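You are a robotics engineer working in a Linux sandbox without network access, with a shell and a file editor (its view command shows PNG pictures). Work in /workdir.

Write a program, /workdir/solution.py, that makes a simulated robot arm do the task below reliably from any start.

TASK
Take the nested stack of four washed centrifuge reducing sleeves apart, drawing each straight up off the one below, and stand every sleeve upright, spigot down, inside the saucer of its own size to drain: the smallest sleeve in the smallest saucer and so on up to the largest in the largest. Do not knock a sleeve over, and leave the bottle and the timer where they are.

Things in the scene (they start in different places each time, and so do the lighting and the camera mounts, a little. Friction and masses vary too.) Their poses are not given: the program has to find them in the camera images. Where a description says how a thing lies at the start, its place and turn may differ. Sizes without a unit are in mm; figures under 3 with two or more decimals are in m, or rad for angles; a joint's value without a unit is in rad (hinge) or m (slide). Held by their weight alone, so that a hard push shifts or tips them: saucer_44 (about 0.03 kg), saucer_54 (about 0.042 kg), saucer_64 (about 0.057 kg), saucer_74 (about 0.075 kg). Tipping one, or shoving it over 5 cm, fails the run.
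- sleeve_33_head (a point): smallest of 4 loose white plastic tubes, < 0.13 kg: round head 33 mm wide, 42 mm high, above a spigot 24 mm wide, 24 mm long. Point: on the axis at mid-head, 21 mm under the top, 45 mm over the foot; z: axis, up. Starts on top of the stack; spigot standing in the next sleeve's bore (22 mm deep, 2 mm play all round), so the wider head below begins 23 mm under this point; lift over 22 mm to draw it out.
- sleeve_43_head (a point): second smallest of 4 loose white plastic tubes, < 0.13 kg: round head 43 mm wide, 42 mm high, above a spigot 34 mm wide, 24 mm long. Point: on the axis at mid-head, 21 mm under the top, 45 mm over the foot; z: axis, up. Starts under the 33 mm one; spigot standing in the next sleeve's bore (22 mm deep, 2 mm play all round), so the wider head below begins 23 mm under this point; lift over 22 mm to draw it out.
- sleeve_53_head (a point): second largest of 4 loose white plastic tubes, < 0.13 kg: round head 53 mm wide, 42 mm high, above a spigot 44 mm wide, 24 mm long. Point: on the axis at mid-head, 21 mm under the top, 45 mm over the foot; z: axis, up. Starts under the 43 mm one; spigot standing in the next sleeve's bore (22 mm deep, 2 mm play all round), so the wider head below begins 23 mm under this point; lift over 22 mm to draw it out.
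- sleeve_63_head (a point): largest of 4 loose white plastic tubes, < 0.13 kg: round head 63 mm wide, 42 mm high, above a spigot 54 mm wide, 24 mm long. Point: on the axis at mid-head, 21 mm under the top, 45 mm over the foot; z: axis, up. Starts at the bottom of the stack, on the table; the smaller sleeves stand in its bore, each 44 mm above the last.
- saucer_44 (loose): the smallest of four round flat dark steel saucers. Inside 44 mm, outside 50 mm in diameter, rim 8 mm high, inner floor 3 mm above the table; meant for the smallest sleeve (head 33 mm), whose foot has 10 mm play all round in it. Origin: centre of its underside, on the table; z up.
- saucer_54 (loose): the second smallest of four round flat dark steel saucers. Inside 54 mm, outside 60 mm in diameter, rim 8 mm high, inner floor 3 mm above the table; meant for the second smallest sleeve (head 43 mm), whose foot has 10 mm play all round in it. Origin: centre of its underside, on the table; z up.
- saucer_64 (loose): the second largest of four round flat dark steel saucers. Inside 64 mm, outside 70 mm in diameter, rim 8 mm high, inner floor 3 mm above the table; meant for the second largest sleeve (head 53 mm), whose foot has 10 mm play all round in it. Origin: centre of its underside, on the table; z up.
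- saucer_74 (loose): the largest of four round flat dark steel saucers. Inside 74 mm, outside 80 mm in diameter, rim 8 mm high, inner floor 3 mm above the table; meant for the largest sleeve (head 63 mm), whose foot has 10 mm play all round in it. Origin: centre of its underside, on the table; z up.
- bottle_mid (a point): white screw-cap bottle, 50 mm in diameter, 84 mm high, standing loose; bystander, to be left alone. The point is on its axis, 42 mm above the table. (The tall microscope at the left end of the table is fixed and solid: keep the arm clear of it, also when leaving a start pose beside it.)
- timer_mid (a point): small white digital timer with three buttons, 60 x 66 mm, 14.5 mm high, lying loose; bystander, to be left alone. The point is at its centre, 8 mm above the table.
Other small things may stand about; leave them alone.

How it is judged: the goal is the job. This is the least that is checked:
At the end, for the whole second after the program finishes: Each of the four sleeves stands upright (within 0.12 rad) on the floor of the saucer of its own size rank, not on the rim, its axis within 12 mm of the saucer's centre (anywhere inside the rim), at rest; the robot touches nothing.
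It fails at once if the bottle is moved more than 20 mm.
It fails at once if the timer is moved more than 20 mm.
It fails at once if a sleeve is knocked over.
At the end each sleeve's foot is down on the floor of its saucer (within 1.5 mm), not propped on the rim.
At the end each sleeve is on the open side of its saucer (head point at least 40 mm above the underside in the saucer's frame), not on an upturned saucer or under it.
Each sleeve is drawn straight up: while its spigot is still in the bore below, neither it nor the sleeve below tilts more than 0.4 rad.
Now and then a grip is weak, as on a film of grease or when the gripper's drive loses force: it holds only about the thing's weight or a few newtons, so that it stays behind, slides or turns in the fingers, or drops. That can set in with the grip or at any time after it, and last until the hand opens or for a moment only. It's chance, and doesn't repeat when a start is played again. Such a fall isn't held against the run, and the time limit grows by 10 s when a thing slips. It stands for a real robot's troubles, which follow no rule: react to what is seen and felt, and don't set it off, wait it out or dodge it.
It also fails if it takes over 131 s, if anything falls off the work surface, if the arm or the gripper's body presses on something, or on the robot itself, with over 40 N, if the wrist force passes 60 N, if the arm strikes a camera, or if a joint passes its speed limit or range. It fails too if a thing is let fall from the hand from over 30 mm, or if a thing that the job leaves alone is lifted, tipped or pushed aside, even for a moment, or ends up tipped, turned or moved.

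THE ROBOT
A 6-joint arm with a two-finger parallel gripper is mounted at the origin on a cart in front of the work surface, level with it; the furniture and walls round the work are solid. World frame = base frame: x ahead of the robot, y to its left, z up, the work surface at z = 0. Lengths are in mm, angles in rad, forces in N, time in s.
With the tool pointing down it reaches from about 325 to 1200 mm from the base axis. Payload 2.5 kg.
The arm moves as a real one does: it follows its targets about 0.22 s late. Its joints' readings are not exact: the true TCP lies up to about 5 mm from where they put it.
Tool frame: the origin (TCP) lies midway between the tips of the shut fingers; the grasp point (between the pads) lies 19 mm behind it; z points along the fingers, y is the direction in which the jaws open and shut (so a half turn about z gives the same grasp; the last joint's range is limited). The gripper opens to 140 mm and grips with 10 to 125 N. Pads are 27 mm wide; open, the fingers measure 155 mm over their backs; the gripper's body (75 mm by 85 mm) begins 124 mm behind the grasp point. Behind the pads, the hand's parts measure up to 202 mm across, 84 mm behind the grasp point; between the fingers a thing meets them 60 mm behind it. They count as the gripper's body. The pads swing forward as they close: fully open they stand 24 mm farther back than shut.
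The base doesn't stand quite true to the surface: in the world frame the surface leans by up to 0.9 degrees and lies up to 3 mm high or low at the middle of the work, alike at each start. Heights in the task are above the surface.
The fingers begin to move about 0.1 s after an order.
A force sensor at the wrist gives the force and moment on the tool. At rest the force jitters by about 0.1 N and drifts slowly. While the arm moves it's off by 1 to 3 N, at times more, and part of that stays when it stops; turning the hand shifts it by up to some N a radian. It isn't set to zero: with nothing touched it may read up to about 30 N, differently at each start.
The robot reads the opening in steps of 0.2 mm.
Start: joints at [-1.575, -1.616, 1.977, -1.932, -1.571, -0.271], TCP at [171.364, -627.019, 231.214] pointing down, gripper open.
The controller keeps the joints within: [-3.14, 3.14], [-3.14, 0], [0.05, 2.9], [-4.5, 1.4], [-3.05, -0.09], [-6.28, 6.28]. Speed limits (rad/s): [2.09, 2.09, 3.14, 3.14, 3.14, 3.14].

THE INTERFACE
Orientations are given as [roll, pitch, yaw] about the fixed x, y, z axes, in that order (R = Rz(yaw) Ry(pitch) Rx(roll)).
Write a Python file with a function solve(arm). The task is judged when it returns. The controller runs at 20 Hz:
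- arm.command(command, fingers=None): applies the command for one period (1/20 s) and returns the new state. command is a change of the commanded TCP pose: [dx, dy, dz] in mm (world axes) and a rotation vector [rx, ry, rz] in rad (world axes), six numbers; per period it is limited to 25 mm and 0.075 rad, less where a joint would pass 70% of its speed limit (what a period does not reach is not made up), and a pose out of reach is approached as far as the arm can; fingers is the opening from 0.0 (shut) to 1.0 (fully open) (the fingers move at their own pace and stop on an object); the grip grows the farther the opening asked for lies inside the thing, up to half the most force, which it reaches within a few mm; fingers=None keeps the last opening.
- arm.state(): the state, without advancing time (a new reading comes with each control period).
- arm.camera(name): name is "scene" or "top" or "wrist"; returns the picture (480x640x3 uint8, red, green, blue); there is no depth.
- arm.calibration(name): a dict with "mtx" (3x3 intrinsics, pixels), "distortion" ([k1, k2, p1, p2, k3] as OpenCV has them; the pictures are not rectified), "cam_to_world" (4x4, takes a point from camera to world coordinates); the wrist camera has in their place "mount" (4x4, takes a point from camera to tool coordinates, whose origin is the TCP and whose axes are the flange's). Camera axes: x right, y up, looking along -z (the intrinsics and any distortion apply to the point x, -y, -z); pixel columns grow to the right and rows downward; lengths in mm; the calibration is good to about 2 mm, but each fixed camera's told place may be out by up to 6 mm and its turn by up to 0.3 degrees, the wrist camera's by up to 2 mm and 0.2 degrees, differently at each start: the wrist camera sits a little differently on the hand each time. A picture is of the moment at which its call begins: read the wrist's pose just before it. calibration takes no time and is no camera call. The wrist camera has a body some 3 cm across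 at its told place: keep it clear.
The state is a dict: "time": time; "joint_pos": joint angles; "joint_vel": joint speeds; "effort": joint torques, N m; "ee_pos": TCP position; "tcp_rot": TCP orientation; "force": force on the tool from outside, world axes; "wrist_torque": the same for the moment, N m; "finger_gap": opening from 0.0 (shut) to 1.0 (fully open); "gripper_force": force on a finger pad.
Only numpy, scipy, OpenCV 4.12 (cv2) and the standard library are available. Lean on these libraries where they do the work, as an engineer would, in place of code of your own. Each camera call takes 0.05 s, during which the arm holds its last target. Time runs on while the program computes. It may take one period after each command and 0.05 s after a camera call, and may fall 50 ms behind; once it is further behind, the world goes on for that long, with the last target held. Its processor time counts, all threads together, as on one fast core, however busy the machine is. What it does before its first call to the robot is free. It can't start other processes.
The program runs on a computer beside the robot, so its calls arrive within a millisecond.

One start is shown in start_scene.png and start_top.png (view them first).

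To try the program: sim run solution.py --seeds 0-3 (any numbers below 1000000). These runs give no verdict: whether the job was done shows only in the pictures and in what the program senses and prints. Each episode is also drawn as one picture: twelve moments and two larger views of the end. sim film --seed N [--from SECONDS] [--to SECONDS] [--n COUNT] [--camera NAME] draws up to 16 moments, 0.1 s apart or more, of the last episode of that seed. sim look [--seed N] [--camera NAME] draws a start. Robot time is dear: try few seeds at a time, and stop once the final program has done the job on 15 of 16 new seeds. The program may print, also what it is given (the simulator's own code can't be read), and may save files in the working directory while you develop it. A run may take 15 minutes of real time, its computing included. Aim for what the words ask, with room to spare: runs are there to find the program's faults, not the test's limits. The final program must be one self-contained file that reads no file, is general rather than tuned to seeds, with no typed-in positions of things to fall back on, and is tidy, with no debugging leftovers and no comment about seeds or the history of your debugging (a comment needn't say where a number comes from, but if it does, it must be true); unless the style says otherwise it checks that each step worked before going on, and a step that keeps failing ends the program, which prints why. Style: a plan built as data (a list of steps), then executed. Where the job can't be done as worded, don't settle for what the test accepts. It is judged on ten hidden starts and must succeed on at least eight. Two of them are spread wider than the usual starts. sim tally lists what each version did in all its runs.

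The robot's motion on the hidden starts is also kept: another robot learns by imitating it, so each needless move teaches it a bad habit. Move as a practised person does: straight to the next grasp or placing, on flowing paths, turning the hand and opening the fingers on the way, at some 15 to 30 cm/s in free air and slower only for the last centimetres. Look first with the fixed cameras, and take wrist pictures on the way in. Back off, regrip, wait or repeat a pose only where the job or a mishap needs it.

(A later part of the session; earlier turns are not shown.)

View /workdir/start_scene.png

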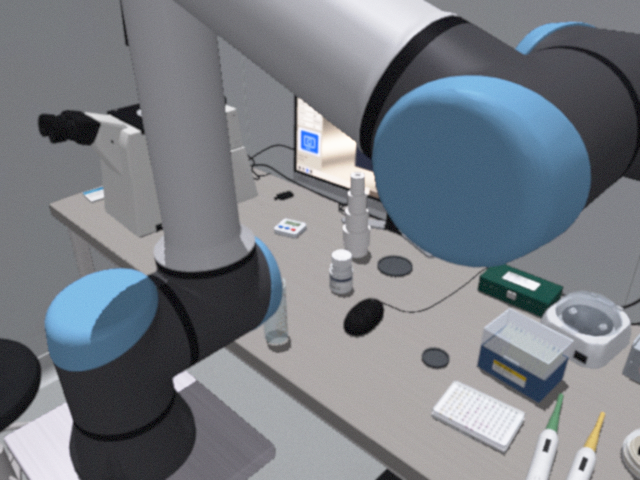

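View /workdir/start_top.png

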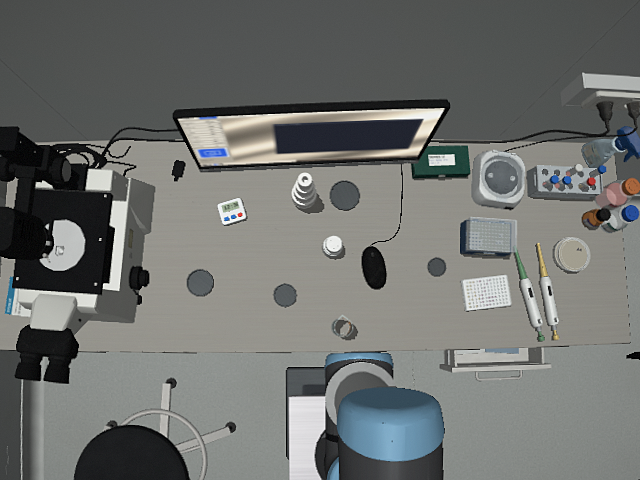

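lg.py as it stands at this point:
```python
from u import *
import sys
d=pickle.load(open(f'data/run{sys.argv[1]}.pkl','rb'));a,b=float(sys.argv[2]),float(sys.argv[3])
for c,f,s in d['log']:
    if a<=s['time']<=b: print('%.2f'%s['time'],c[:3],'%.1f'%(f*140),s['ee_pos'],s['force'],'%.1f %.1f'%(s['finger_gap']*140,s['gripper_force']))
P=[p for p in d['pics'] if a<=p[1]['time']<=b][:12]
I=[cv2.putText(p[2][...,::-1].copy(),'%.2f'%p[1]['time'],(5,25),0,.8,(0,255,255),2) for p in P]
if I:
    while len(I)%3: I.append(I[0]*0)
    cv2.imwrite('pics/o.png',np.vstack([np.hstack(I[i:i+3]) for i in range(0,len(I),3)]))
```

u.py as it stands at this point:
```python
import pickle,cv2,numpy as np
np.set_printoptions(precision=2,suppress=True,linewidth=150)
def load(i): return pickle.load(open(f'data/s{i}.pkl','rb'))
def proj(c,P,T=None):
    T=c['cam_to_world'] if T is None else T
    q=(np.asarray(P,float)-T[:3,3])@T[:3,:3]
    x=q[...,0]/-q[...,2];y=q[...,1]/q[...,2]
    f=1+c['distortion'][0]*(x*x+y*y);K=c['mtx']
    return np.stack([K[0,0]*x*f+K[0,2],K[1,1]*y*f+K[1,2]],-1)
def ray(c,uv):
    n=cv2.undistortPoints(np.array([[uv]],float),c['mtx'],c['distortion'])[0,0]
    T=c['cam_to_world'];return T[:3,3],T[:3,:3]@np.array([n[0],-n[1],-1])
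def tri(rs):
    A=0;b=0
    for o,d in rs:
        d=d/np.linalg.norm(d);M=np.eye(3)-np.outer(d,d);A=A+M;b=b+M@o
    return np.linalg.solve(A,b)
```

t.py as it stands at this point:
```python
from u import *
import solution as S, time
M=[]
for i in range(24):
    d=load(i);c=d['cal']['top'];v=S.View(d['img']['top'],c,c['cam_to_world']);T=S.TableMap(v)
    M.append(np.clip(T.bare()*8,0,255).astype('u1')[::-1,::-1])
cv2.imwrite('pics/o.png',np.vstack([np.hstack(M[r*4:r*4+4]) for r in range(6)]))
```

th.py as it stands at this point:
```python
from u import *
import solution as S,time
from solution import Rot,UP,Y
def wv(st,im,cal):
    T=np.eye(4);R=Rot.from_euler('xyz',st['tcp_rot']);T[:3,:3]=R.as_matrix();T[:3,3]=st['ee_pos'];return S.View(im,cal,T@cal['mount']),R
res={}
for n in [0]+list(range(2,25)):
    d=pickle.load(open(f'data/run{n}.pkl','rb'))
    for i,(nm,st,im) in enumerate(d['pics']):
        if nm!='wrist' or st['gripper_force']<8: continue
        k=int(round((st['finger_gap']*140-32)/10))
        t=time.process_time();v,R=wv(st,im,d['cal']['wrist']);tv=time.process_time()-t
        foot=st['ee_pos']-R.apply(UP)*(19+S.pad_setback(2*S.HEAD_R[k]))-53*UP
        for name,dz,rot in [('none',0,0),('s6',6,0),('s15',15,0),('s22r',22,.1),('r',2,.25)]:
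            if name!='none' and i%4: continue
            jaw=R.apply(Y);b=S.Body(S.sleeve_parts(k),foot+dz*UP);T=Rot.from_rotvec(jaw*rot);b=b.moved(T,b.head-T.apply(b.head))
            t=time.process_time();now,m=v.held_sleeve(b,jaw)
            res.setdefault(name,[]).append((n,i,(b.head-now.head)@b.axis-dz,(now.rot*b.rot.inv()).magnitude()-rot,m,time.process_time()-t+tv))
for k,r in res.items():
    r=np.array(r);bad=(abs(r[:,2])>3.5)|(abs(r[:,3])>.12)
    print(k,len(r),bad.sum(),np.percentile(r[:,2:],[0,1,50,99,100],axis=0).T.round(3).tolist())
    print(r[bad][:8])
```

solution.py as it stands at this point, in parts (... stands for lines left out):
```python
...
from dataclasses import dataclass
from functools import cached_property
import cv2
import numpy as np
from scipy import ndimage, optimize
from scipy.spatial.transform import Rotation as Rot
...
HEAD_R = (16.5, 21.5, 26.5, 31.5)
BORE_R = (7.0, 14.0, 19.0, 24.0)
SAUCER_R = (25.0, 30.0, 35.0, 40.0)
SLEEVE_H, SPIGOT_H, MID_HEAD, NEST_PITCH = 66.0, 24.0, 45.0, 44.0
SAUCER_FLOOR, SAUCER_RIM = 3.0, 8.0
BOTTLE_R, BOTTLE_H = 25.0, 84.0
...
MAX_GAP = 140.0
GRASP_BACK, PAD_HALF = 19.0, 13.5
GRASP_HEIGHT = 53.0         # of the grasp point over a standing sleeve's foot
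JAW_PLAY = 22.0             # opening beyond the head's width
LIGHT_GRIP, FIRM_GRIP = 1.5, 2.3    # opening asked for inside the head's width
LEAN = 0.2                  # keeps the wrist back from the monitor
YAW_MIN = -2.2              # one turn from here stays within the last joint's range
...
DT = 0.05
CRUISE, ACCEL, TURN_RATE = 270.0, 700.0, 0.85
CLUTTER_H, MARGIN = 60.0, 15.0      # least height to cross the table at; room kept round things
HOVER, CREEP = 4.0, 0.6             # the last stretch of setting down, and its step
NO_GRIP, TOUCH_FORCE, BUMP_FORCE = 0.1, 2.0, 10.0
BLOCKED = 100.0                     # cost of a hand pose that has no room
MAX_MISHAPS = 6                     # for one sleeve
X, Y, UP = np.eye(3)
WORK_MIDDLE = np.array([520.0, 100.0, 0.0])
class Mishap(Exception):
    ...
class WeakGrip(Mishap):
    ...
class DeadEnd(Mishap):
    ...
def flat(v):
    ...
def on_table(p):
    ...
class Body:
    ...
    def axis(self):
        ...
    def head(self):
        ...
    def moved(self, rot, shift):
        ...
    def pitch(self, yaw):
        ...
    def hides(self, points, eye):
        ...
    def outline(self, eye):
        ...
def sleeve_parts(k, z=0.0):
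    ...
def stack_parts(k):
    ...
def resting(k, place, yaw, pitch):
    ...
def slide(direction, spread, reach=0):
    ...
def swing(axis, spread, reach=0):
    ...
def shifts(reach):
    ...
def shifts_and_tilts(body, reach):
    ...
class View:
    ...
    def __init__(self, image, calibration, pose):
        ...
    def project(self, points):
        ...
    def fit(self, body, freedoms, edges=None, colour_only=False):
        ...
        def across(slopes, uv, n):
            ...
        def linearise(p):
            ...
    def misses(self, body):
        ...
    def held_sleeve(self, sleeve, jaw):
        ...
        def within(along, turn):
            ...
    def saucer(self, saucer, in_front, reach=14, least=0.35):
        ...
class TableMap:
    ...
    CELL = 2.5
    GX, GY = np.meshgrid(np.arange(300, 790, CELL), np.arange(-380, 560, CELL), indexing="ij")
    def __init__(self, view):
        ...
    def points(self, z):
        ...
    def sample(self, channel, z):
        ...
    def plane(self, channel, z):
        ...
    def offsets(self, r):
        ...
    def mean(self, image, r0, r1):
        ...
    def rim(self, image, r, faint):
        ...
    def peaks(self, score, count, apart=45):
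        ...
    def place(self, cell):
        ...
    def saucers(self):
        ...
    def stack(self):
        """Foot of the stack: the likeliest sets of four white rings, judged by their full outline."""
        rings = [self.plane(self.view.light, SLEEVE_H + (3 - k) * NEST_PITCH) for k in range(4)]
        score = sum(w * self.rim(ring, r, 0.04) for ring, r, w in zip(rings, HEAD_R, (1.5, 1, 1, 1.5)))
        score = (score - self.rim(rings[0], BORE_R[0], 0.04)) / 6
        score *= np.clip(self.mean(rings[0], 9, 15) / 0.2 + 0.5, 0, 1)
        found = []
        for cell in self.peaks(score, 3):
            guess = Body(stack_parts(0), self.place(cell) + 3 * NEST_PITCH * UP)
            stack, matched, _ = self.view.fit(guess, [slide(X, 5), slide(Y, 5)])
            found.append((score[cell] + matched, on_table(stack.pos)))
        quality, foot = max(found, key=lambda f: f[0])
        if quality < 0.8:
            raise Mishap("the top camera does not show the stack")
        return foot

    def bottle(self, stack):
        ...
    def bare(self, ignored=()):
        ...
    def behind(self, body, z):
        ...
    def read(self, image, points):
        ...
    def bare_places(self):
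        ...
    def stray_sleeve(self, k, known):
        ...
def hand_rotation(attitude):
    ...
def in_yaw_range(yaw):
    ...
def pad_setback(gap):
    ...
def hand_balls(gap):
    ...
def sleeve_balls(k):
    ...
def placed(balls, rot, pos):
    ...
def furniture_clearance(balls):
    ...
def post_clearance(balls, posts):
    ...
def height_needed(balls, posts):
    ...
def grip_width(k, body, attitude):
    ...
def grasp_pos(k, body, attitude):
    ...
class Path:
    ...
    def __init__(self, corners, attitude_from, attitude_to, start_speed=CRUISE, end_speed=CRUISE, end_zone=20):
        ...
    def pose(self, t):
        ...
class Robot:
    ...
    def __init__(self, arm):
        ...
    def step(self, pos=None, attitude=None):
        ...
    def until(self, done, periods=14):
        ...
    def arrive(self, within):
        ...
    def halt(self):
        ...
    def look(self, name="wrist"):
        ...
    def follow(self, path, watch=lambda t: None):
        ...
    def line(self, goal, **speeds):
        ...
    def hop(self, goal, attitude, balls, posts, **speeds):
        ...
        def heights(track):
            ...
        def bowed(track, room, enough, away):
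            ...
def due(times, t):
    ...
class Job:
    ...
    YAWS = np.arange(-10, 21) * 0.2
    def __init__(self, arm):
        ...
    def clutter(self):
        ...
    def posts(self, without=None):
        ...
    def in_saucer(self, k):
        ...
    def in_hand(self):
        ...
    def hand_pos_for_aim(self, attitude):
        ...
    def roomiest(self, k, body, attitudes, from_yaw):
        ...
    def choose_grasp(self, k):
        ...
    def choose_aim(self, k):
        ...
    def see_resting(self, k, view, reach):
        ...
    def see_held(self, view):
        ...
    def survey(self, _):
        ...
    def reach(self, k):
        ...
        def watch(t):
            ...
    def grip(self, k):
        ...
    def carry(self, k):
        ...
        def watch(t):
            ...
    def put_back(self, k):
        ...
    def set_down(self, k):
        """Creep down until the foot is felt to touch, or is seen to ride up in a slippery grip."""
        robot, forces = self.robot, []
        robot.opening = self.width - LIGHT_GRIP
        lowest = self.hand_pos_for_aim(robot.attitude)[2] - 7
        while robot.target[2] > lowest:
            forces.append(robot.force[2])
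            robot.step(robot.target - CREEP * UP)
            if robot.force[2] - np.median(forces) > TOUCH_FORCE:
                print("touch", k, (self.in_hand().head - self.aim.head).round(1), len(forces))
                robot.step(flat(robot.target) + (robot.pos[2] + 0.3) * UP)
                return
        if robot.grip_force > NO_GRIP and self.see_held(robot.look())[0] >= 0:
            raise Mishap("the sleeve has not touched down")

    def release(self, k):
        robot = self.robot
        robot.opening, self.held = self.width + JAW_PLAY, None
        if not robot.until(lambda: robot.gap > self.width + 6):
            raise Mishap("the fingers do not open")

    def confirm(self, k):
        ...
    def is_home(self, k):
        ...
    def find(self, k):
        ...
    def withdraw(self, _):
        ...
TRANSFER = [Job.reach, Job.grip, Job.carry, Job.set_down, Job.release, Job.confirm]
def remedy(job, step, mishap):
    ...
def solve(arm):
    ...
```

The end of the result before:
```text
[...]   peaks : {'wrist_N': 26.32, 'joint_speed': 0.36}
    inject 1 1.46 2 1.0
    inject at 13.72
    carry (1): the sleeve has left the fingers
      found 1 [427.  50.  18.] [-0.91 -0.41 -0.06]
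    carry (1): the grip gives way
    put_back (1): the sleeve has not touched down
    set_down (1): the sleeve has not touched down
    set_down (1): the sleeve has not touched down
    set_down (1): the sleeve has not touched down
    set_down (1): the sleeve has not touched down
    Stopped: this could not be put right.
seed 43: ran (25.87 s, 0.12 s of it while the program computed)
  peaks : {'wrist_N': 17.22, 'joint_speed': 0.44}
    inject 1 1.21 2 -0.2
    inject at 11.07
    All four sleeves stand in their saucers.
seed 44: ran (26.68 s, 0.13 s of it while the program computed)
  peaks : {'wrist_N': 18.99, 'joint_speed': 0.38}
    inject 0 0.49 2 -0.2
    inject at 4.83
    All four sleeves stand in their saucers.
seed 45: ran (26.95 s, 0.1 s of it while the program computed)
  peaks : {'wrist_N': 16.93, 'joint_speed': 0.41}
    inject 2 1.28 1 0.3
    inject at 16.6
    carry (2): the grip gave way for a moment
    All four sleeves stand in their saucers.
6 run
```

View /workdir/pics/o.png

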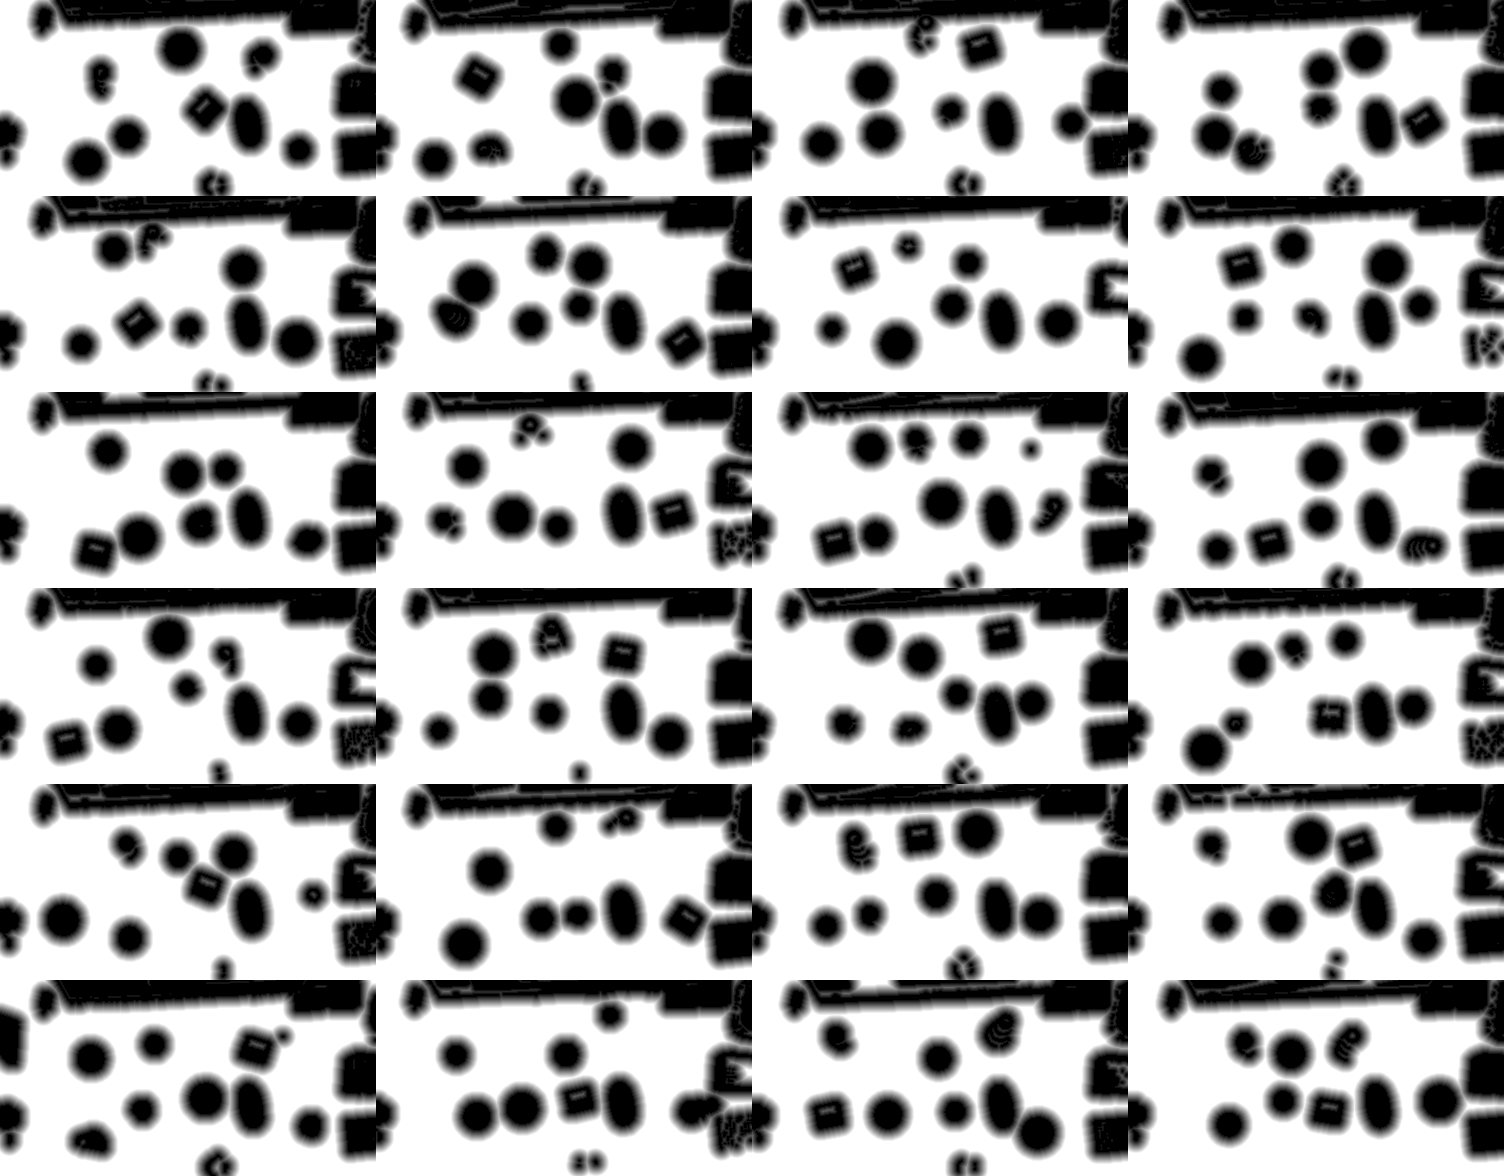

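```bash
cd /workdir; grep -A70 'seed 42:' last.log | grep -A34 'inject at'; python3 lg.py 42 19 27 | awk 'NR%4==0'
```

View /workdir/pics/o.png

```text
    inject at 13.72
    carry (1): the sleeve has left the fingers
      rest 1 [-4.9 -3.6 -0.1] 0.59 0.08
      found 1 [427.  50.  18.] [-0.91 -0.41 -0.06]
      rest 1 [-0.1  0.5 -0.2] 0.72 1.0
      rest 1 [0.1 1.  0.5] 0.83 1.0
      rest 1 [ 1.   0.1 -0.2] 0.75 1.0
    carry (1): the grip gives way
      held 19.6 -2.8 0.17 0.66
      held 20.75 3.9 0.15 0.75
    put_back (1): the sleeve has not touched down
      held 21.27 -1.1 0.0 0.7
      held 21.77 -1.1 0.01 0.66
      held 22.32 -1.2 0.0 0.7
      held 22.87 -1.1 0.01 0.75
      held 24.12 -1.0 0.01 0.76
    set_down (1): the sleeve has not touched down
      held 24.59 -1.1 0.01 0.76
      held 25.14 -1.0 0.01 0.74
      held 25.69 -1.0 0.01 0.77
      held 26.94 -1.0 0.01 0.77
    set_down (1): the sleeve has not touched down
      held 27.51 -1.1 0.01 0.74
      held 28.06 -1.0 0.01 0.76
      held 28.61 -1.0 0.01 0.78
      held 29.86 -1.0 0.01 0.76
    set_down (1): the sleeve has not touched down
      held 30.26 -1.1 0.0 0.73
      held 30.81 -1.0 0.01 0.74
      held 31.36 -1.0 0.01 0.77
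      held 32.61 -1.0 0.01 0.76
    set_down (1): the sleeve has not touched down
    Stopped: this could not be put right.
    data/r_1799224241413422.pkl
seed 43: ran (25.87 s, 0.12 s of it while the program computed)
19.25 [0.   0.   0.94] 41.5 [427.2   51.39   6.43] [-9.92 -6.44 13.77] 42.0 14.7
19.45 [0.  0.  5.5] 41.5 [426.47  51.6    9.14] [-7.01 -6.77  0.97] 42.7 3.5
19.70 [ 0.19 -0.05 -0.85] 41.5 [426.54  51.57  14.84] [-7.12 -7.08  2.18] 42.7 2.9
19.90 [ 0.   0.  -0.6] 41.5 [426.64  51.57  12.58] [-7.14 -7.25  2.22] 42.7 2.9
20.10 [ 0.   0.  -0.6] 41.5 [426.84  51.51  10.05] [-7.03 -7.37  2.72] 42.7 2.9
20.30 [ 0.   0.  -0.6] 41.5 [426.89  51.5    7.63] [-7.28 -7.13  2.29] 42.7 2.9
20.50 [ 0.   0.  -0.6] 41.5 [426.89  51.5    5.23] [-6.83 -7.09  2.2 ] 42.7 2.9
20.70 [ 0.   0.  -0.6] 41.5 [426.9   51.49   2.83] [-7.19 -7.2   2.17] 42.7 2.9
21.07 [0.   0.   4.36] 41.5 [428.35  50.88   1.46] [-4.58 -8.5  11.26] 42.2 19.4
21.27 [0.   0.   6.76] 41.5 [426.73  51.53   9.47] [-7.17 -7.62  0.97] 42.0 15.7
21.52 [ 1.08 -0.25  8.45] 41.5 [426.94  51.46  37.03] [-8.15 -6.74 -0.22] 42.0 15.7
21.72 [ 9.19 -2.09  2.31] 41.5 [431.56  50.41  72.98] [-8.2  -7.24  2.74] 42.0 15.7
21.97 [17.22 -3.92  3.46] 41.5 [460.25  43.85  95.34] [-9.64 -6.96  1.02] 42.0 15.7
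22.17 [11.23 -2.55  2.25] 41.5 [509.39  32.44 108.14] [-7.13 -7.46  0.81] 42.0 15.7
22.42 [ 5.26 -1.2  -3.32] 41.5 [566.39  19.52 118.92] [-5.01 -7.52  1.85] 42.0 15.7
22.62 [  0.    -0.   -12.18] 41.5 [588.72  14.62 111.67] [-6.05 -7.67  3.17] 42.0 15.7
22.82 [ 0.    0.   -6.83] 41.5 [595.29  13.19  77.11] [-6.2  -6.97  1.53] 42.0 15.7
23.07 [ 0.    0.   -4.68] 41.5 [596.13  13.01  39.25] [-7.17 -7.75  1.12] 42.0 15.7
23.27 [ 0.   0.  -0.6] 41.5 [595.99  13.05  21.43] [-7.09 -7.62  0.45] 42.0 15.7
23.47 [ 0.   0.  -0.6] 41.5 [596.03  13.05  14.89] [-6.98 -7.12  1.51] 42.0 15.7
23.67 [ 0.   0.  -0.6] 41.5 [596.07  13.04  11.76] [-6.97 -7.15  1.65] 42.0 15.7
23.87 [ 0.   0.  -0.6] 41.5 [596.08  13.04   9.24] [-6.83 -7.17  1.6 ] 42.0 15.7
24.07 [ 0.   0.  -0.6] 41.5 [596.08  13.04   6.82] [-7.02 -7.03  1.48] 42.0 15.7
24.39 [0.   0.   4.36] 41.5 [595.96  13.06   4.38] [-7.31 -7.14  1.15] 42.0 15.7
24.59 [0.   0.   6.77] 41.5 [595.94  13.06  13.5 ] [-6.78 -7.4   1.48] 42.0 15.7
24.84 [ 0.    0.   10.49] 41.5 [595.96  13.04  41.26] [-7.62 -6.4  -0.38] 42.0 15.7
25.04 [0.   0.   3.56] 41.5 [596.91  12.84  82.35] [-8.08 -7.54  1.65] 42.0 15.7
25.29 [ 0.    0.   -6.27] 41.5 [596.61  12.93 109.67] [-7.02 -7.24  2.54] 42.0 15.7
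25.49 [  0.     0.   -11.89] 41.5 [596.68  12.92 100.41] [-7.37 -7.85  2.34] 42.0 15.7
25.69 [ 0.    0.   -5.14] 41.5 [596.64  12.9   66.62] [-6.99 -6.94  1.25] 42.0 15.7
25.94 [ 0.    0.   -1.35] 41.5 [596.3   12.98  33.8 ] [-7.36 -7.15  1.35] 42.0 15.7
26.14 [ 0.   0.  -0.6] 41.5 [595.99  13.05  19.09] [-7.28 -6.76  0.7 ] 42.0 15.7
26.34 [ 0.   0.  -0.6] 41.5 [596.05  13.04  13.98] [-6.85 -7.28  1.15] 42.0 15.7
26.54 [ 0.   0.  -0.6] 41.5 [596.07  13.04  11.11] [-6.88 -6.89  1.46] 42.0 15.7
26.74 [ 0.   0.  -0.6] 41.5 [596.08  13.04   8.63] [-6.97 -6.96  1.73] 42.0 15.7
26.94 [ 0.   0.  -0.6] 41.5 [596.08  13.04   6.22] [-7.17 -6.91  1.44] 42.0 15.7
```

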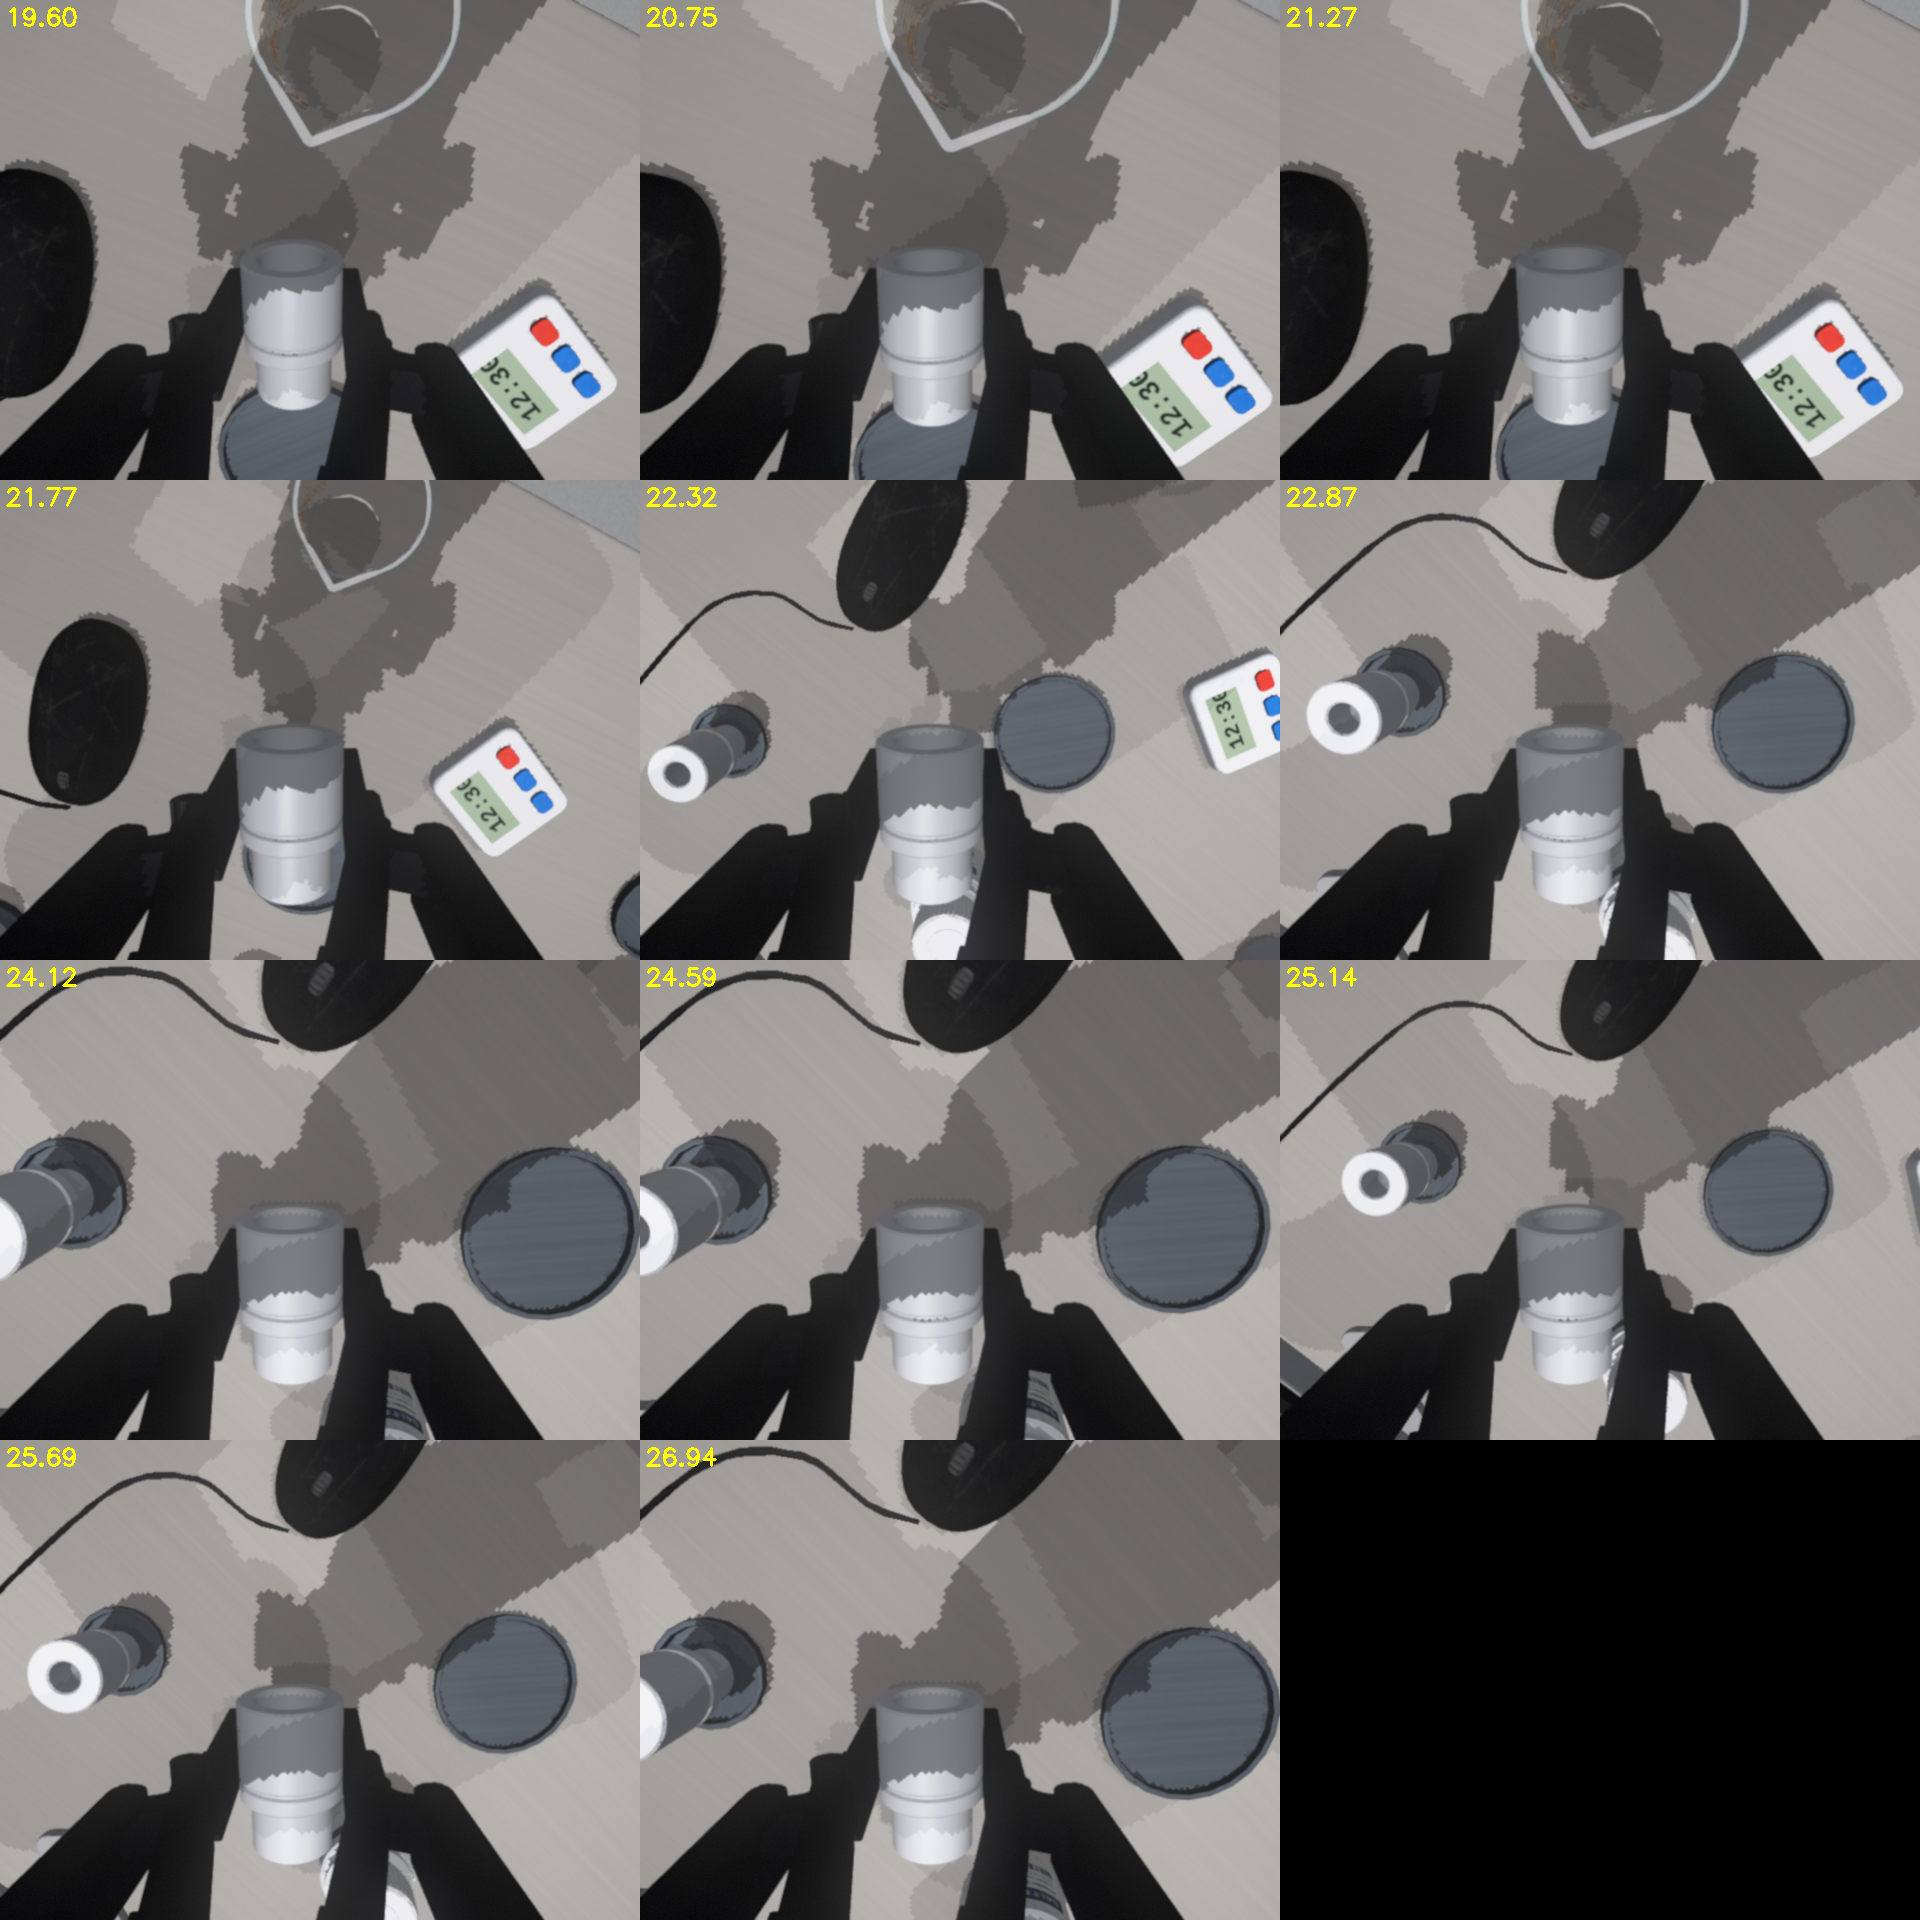

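```bash
cd /workdir; python3 - <<'E'
s=open('solution.py').read()
def between(a,b,new):
    global s
    i=s.index(a);j=s.index(b,i);s=s[:i]+new+s[j:]
between("        lowest = self.hand_pos_for_aim","    def release",'''        expected = self.hand_pos_for_aim(robot.attitude)[2]
        for lowest in (expected - 7, expected - 14):
            while robot.target[2] > lowest:
                forces.append(robot.force[2])
                robot.step(robot.target - CREEP * UP)
                if robot.force[2] - np.median(forces) > TOUCH_FORCE:
                    print("touch", k, (self.in_hand().head - self.aim.head).round(1), len(forces))
                    robot.step(flat(robot.target) + (robot.pos[2] + 0.3) * UP)
                    return
            if robot.grip_force < NO_GRIP or any(self.see_held(robot.look())):
                return
        raise Mishap("the sleeve has not touched down")

''')
s=s.replace("for cell in self.peaks(score, 3):","for cell in self.peaks(score, 5):")
open('solution.py','w').write(s)
E
cat > t.py <<'E'
from u import *
import solution as S, glob
from solution import *
D=[(load(i)['img']['top'],load(i)['cal']['top']) for i in range(24)]
for n in list(range(30,46))+[24]:
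    try: d=pickle.load(open(f'data/run{n}.pkl','rb'));D.append((d['pics'][0][2],d['cal']['top']))
    except: pass
for im,c in D:
    v=S.View(im,c,c['cam_to_world']);self=T=S.TableMap(v)
    blue, light = self.plane(self.view.blue, 6), self.plane(self.view.light, 6)
    dark = np.clip(0.2 - light / 0.2, 0, 1) * np.clip((light + 1.9) / 0.3, 0, 1)
    score = np.array([(0.7 * self.rim(blue, r, 0.012) + 0.3 * self.rim(-light, r, 0.05))* self.mean(dark, 0, r - 4) for r in SAUCER_R])
    cells = self.peaks(score.max(0), 5);m=score.max(0)
    rings = [self.plane(self.view.light, SLEEVE_H + (3 - k) * NEST_PITCH) for k in range(4)]
    score = sum(w * self.rim(ring, r, 0.04) for ring, r, w in zip(rings, HEAD_R, (1.5, 1, 1, 1.5)))
    score = (score - self.rim(rings[0], BORE_R[0], 0.04)) / 6
    score *= np.clip(self.mean(rings[0], 9, 15) / 0.2 + 0.5, 0, 1)
    F=[]
    for cell in self.peaks(score, 5):
        st,mt,_=v.fit(Body(stack_parts(0), self.place(cell) + 3 * NEST_PITCH * UP),[slide(X,5),slide(Y,5)]);F.append((score[cell]+mt,score[cell],mt,*st.pos[:2]))
    F.sort(reverse=True)
    print('%.2f %.2f'%(m[cells[3]],m[cells[4]]),T.place(cells[4])[:2],np.array(F[0]),np.array(F[1]))
E
python3 t.py
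```

```text
0.96 0.58 [ 740.  -307.5] [  1.29   0.54   0.75 571.17 283.97] [  1.05   0.44   0.62 507.4   52.51]
0.97 0.57 [ 732.5 -295. ] [  1.51   0.75   0.76 405.14 267.78] [  0.88   0.31   0.57 575.65 -12.95]
0.96 0.52 [ 745. -310.] [  1.43   0.64   0.79 679.95 123.16] [  1.03   0.46   0.57 488.61  67.82]
0.96 0.54 [ 737.5 -310. ] [  1.45   0.64   0.81 407.32 243.92] [  1.     0.45   0.55 500.05  81.89]
0.97 0.55 [ 727.5 -305. ] [  1.43   0.63   0.8  650.09 171.76] [  1.03   0.37   0.66 448.27  90.25]
0.96 0.54 [ 735. -305.] [  1.43   0.67   0.77 477.32 350.48] [   0.88    0.37    0.51  407.35 -184.91]
0.94 0.52 [ 740.  -307.5] [  1.38   0.68   0.71 617.47 159.19] [  0.81   0.29   0.53 438.91 326.53]
0.96 0.49 [ 742.5 -310. ] [  1.51   0.72   0.79 469.69 107.41] [  1.07   0.38   0.69 467.37 249.95]
0.97 0.51 [ 737.5 -312.5] [  1.46   0.66   0.79 453.74  62.36] [   0.75    0.25    0.5   406.48 -175.51]
0.97 0.56 [ 745.  -302.5] [  1.41   0.69   0.72 654.99 167.12] [   0.89    0.36    0.53  474.88 -155.14]
0.95 0.56 [ 737.5 -302.5] [   1.44    0.63    0.8   480.1  -153.63] [  0.87   0.37   0.5  627.92 146.25]
0.95 0.56 [ 730.  -307.5] [   1.58    0.77    0.81  392.37 -158.54] [  0.91   0.45   0.46 408.46 205.96]
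0.96 0.58 [ 735. -300.] [  1.33   0.62   0.71 584.7   10.47] [  0.98   0.34   0.65 511.41  95.6 ]
0.96 0.55 [ 740.  -192.5] [  1.49   0.74   0.75 642.29 119.14] [  0.84   0.3    0.54 420.78 363.36]
0.96 0.60 [ 737.5 -297.5] [  1.44   0.74   0.7  420.8  162.1 ] [  0.88   0.42   0.46 434.82 303.71]
0.94 0.51 [ 735. -190.] [  1.51   0.69   0.82 431.58 266.47] [  0.78   0.35   0.43 458.35  68.22]
0.96 0.53 [ 735. -310.] [   1.36    0.66    0.7   484.32 -178.12] [  0.71   0.21   0.5  597.82 227.22]
0.96 0.56 [ 730.  -302.5] [  1.44   0.64   0.8  653.7  -39.26] [  1.08   0.41   0.67 445.72  63.54]
0.96 0.56 [ 740.  -302.5] [  1.45   0.64   0.81 607.56 279.06] [  0.93   0.42   0.5  443.86 246.84]
0.95 0.55 [ 742.5 -300. ] [  1.51   0.72   0.8  507.09  48.39] [  0.74   0.28   0.46 597.02 320.87]
0.80 0.58 [ 732.5 -200. ] [  1.47   0.77   0.7  379.32 322.87] [  0.99   0.5    0.49 452.09 198.14]
0.95 0.57 [ 460. -230.] [   1.41    0.68    0.73  457.68 -226.68] [  0.94   0.46   0.48 481.97  51.13]
0.97 0.52 [ 735.  -307.5] [  1.54   0.7    0.84 639.75 -49.34] [  0.72   0.24   0.47 612.66 319.87]
0.95 0.51 [ 737.5 -310. ] [  1.56   0.75   0.81 606.01  15.16] [  0.92   0.43   0.5  450.59  51.47]
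0.92 0.56 [ 732.5 -305. ] [  1.46   0.76   0.7  429.3   76.76] [  0.81   0.38   0.43 602.07 161.08]
0.96 0.53 [ 745.  -302.5] [  1.4    0.63   0.77 658.85 -54.87] [  0.75   0.26   0.48 597.14 249.38]
0.97 0.50 [ 740.  -297.5] [   1.26    0.54    0.71  447.48 -148.15] [  0.95   0.36   0.6  460.07 213.43]
0.96 0.52 [ 737.5 -310. ] [  1.46   0.71   0.75 432.74 177.32] [  0.85   0.38   0.47 408.37 302.79]
0.94 0.53 [ 737.5 -317.5] [  1.32   0.66   0.66 435.57  54.56] [  0.99   0.43   0.56 401.18 204.33]
0.94 0.53 [ 737.5 -307.5] [  1.34   0.59   0.75 477.   336.84] [  1.03   0.45   0.58 429.64 220.32]
0.95 0.54 [ 735.  -312.5] [  1.45   0.66   0.78 610.95 294.65] [  0.93   0.42   0.51 461.79 182.36]
0.97 0.54 [ 742.5 -302.5] [  1.34   0.68   0.65 410.27 244.63] [  0.87   0.34   0.53 609.81 106.91]
0.96 0.51 [ 742.5 -305. ] [  1.5    0.74   0.77 457.57  34.4 ] [  0.83   0.34   0.49 573.87 246.93]
0.97 0.55 [ 740.  -307.5] [  1.58   0.72   0.85 642.61 300.17] [  0.89   0.41   0.49 435.14 216.99]
0.95 0.55 [ 727.5 -200. ] [  1.45   0.71   0.74 431.72 166.77] [  1.1    0.44   0.66 432.62  28.35]
0.92 0.56 [ 737.5 -307.5] [  1.45   0.7    0.75 454.37  52.58] [  0.89   0.41   0.47 411.29 195.75]
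0.94 0.55 [ 742.5 -315. ] [  1.41   0.63   0.78 541.75 336.49] [  0.94   0.42   0.52 415.42 170.79]
0.97 0.52 [ 740.  -302.5] [  1.51   0.76   0.75 484.25  85.23] [  1.14   0.44   0.7  455.21 207.58]
0.96 0.56 [ 742.5 -302.5] [  1.45   0.72   0.74 628.35  -1.87] [  0.85   0.38   0.46 582.75 280.21]
0.94 0.55 [ 745. -315.] [  1.37   0.74   0.63 435.12 237.53] [  1.04   0.51   0.53 453.81  74.39]
0.95 0.49 [ 732.5 -295. ] [  1.27   0.65   0.63 441.78  92.44] [  0.54   0.29   0.25 398.91 362.47]
```

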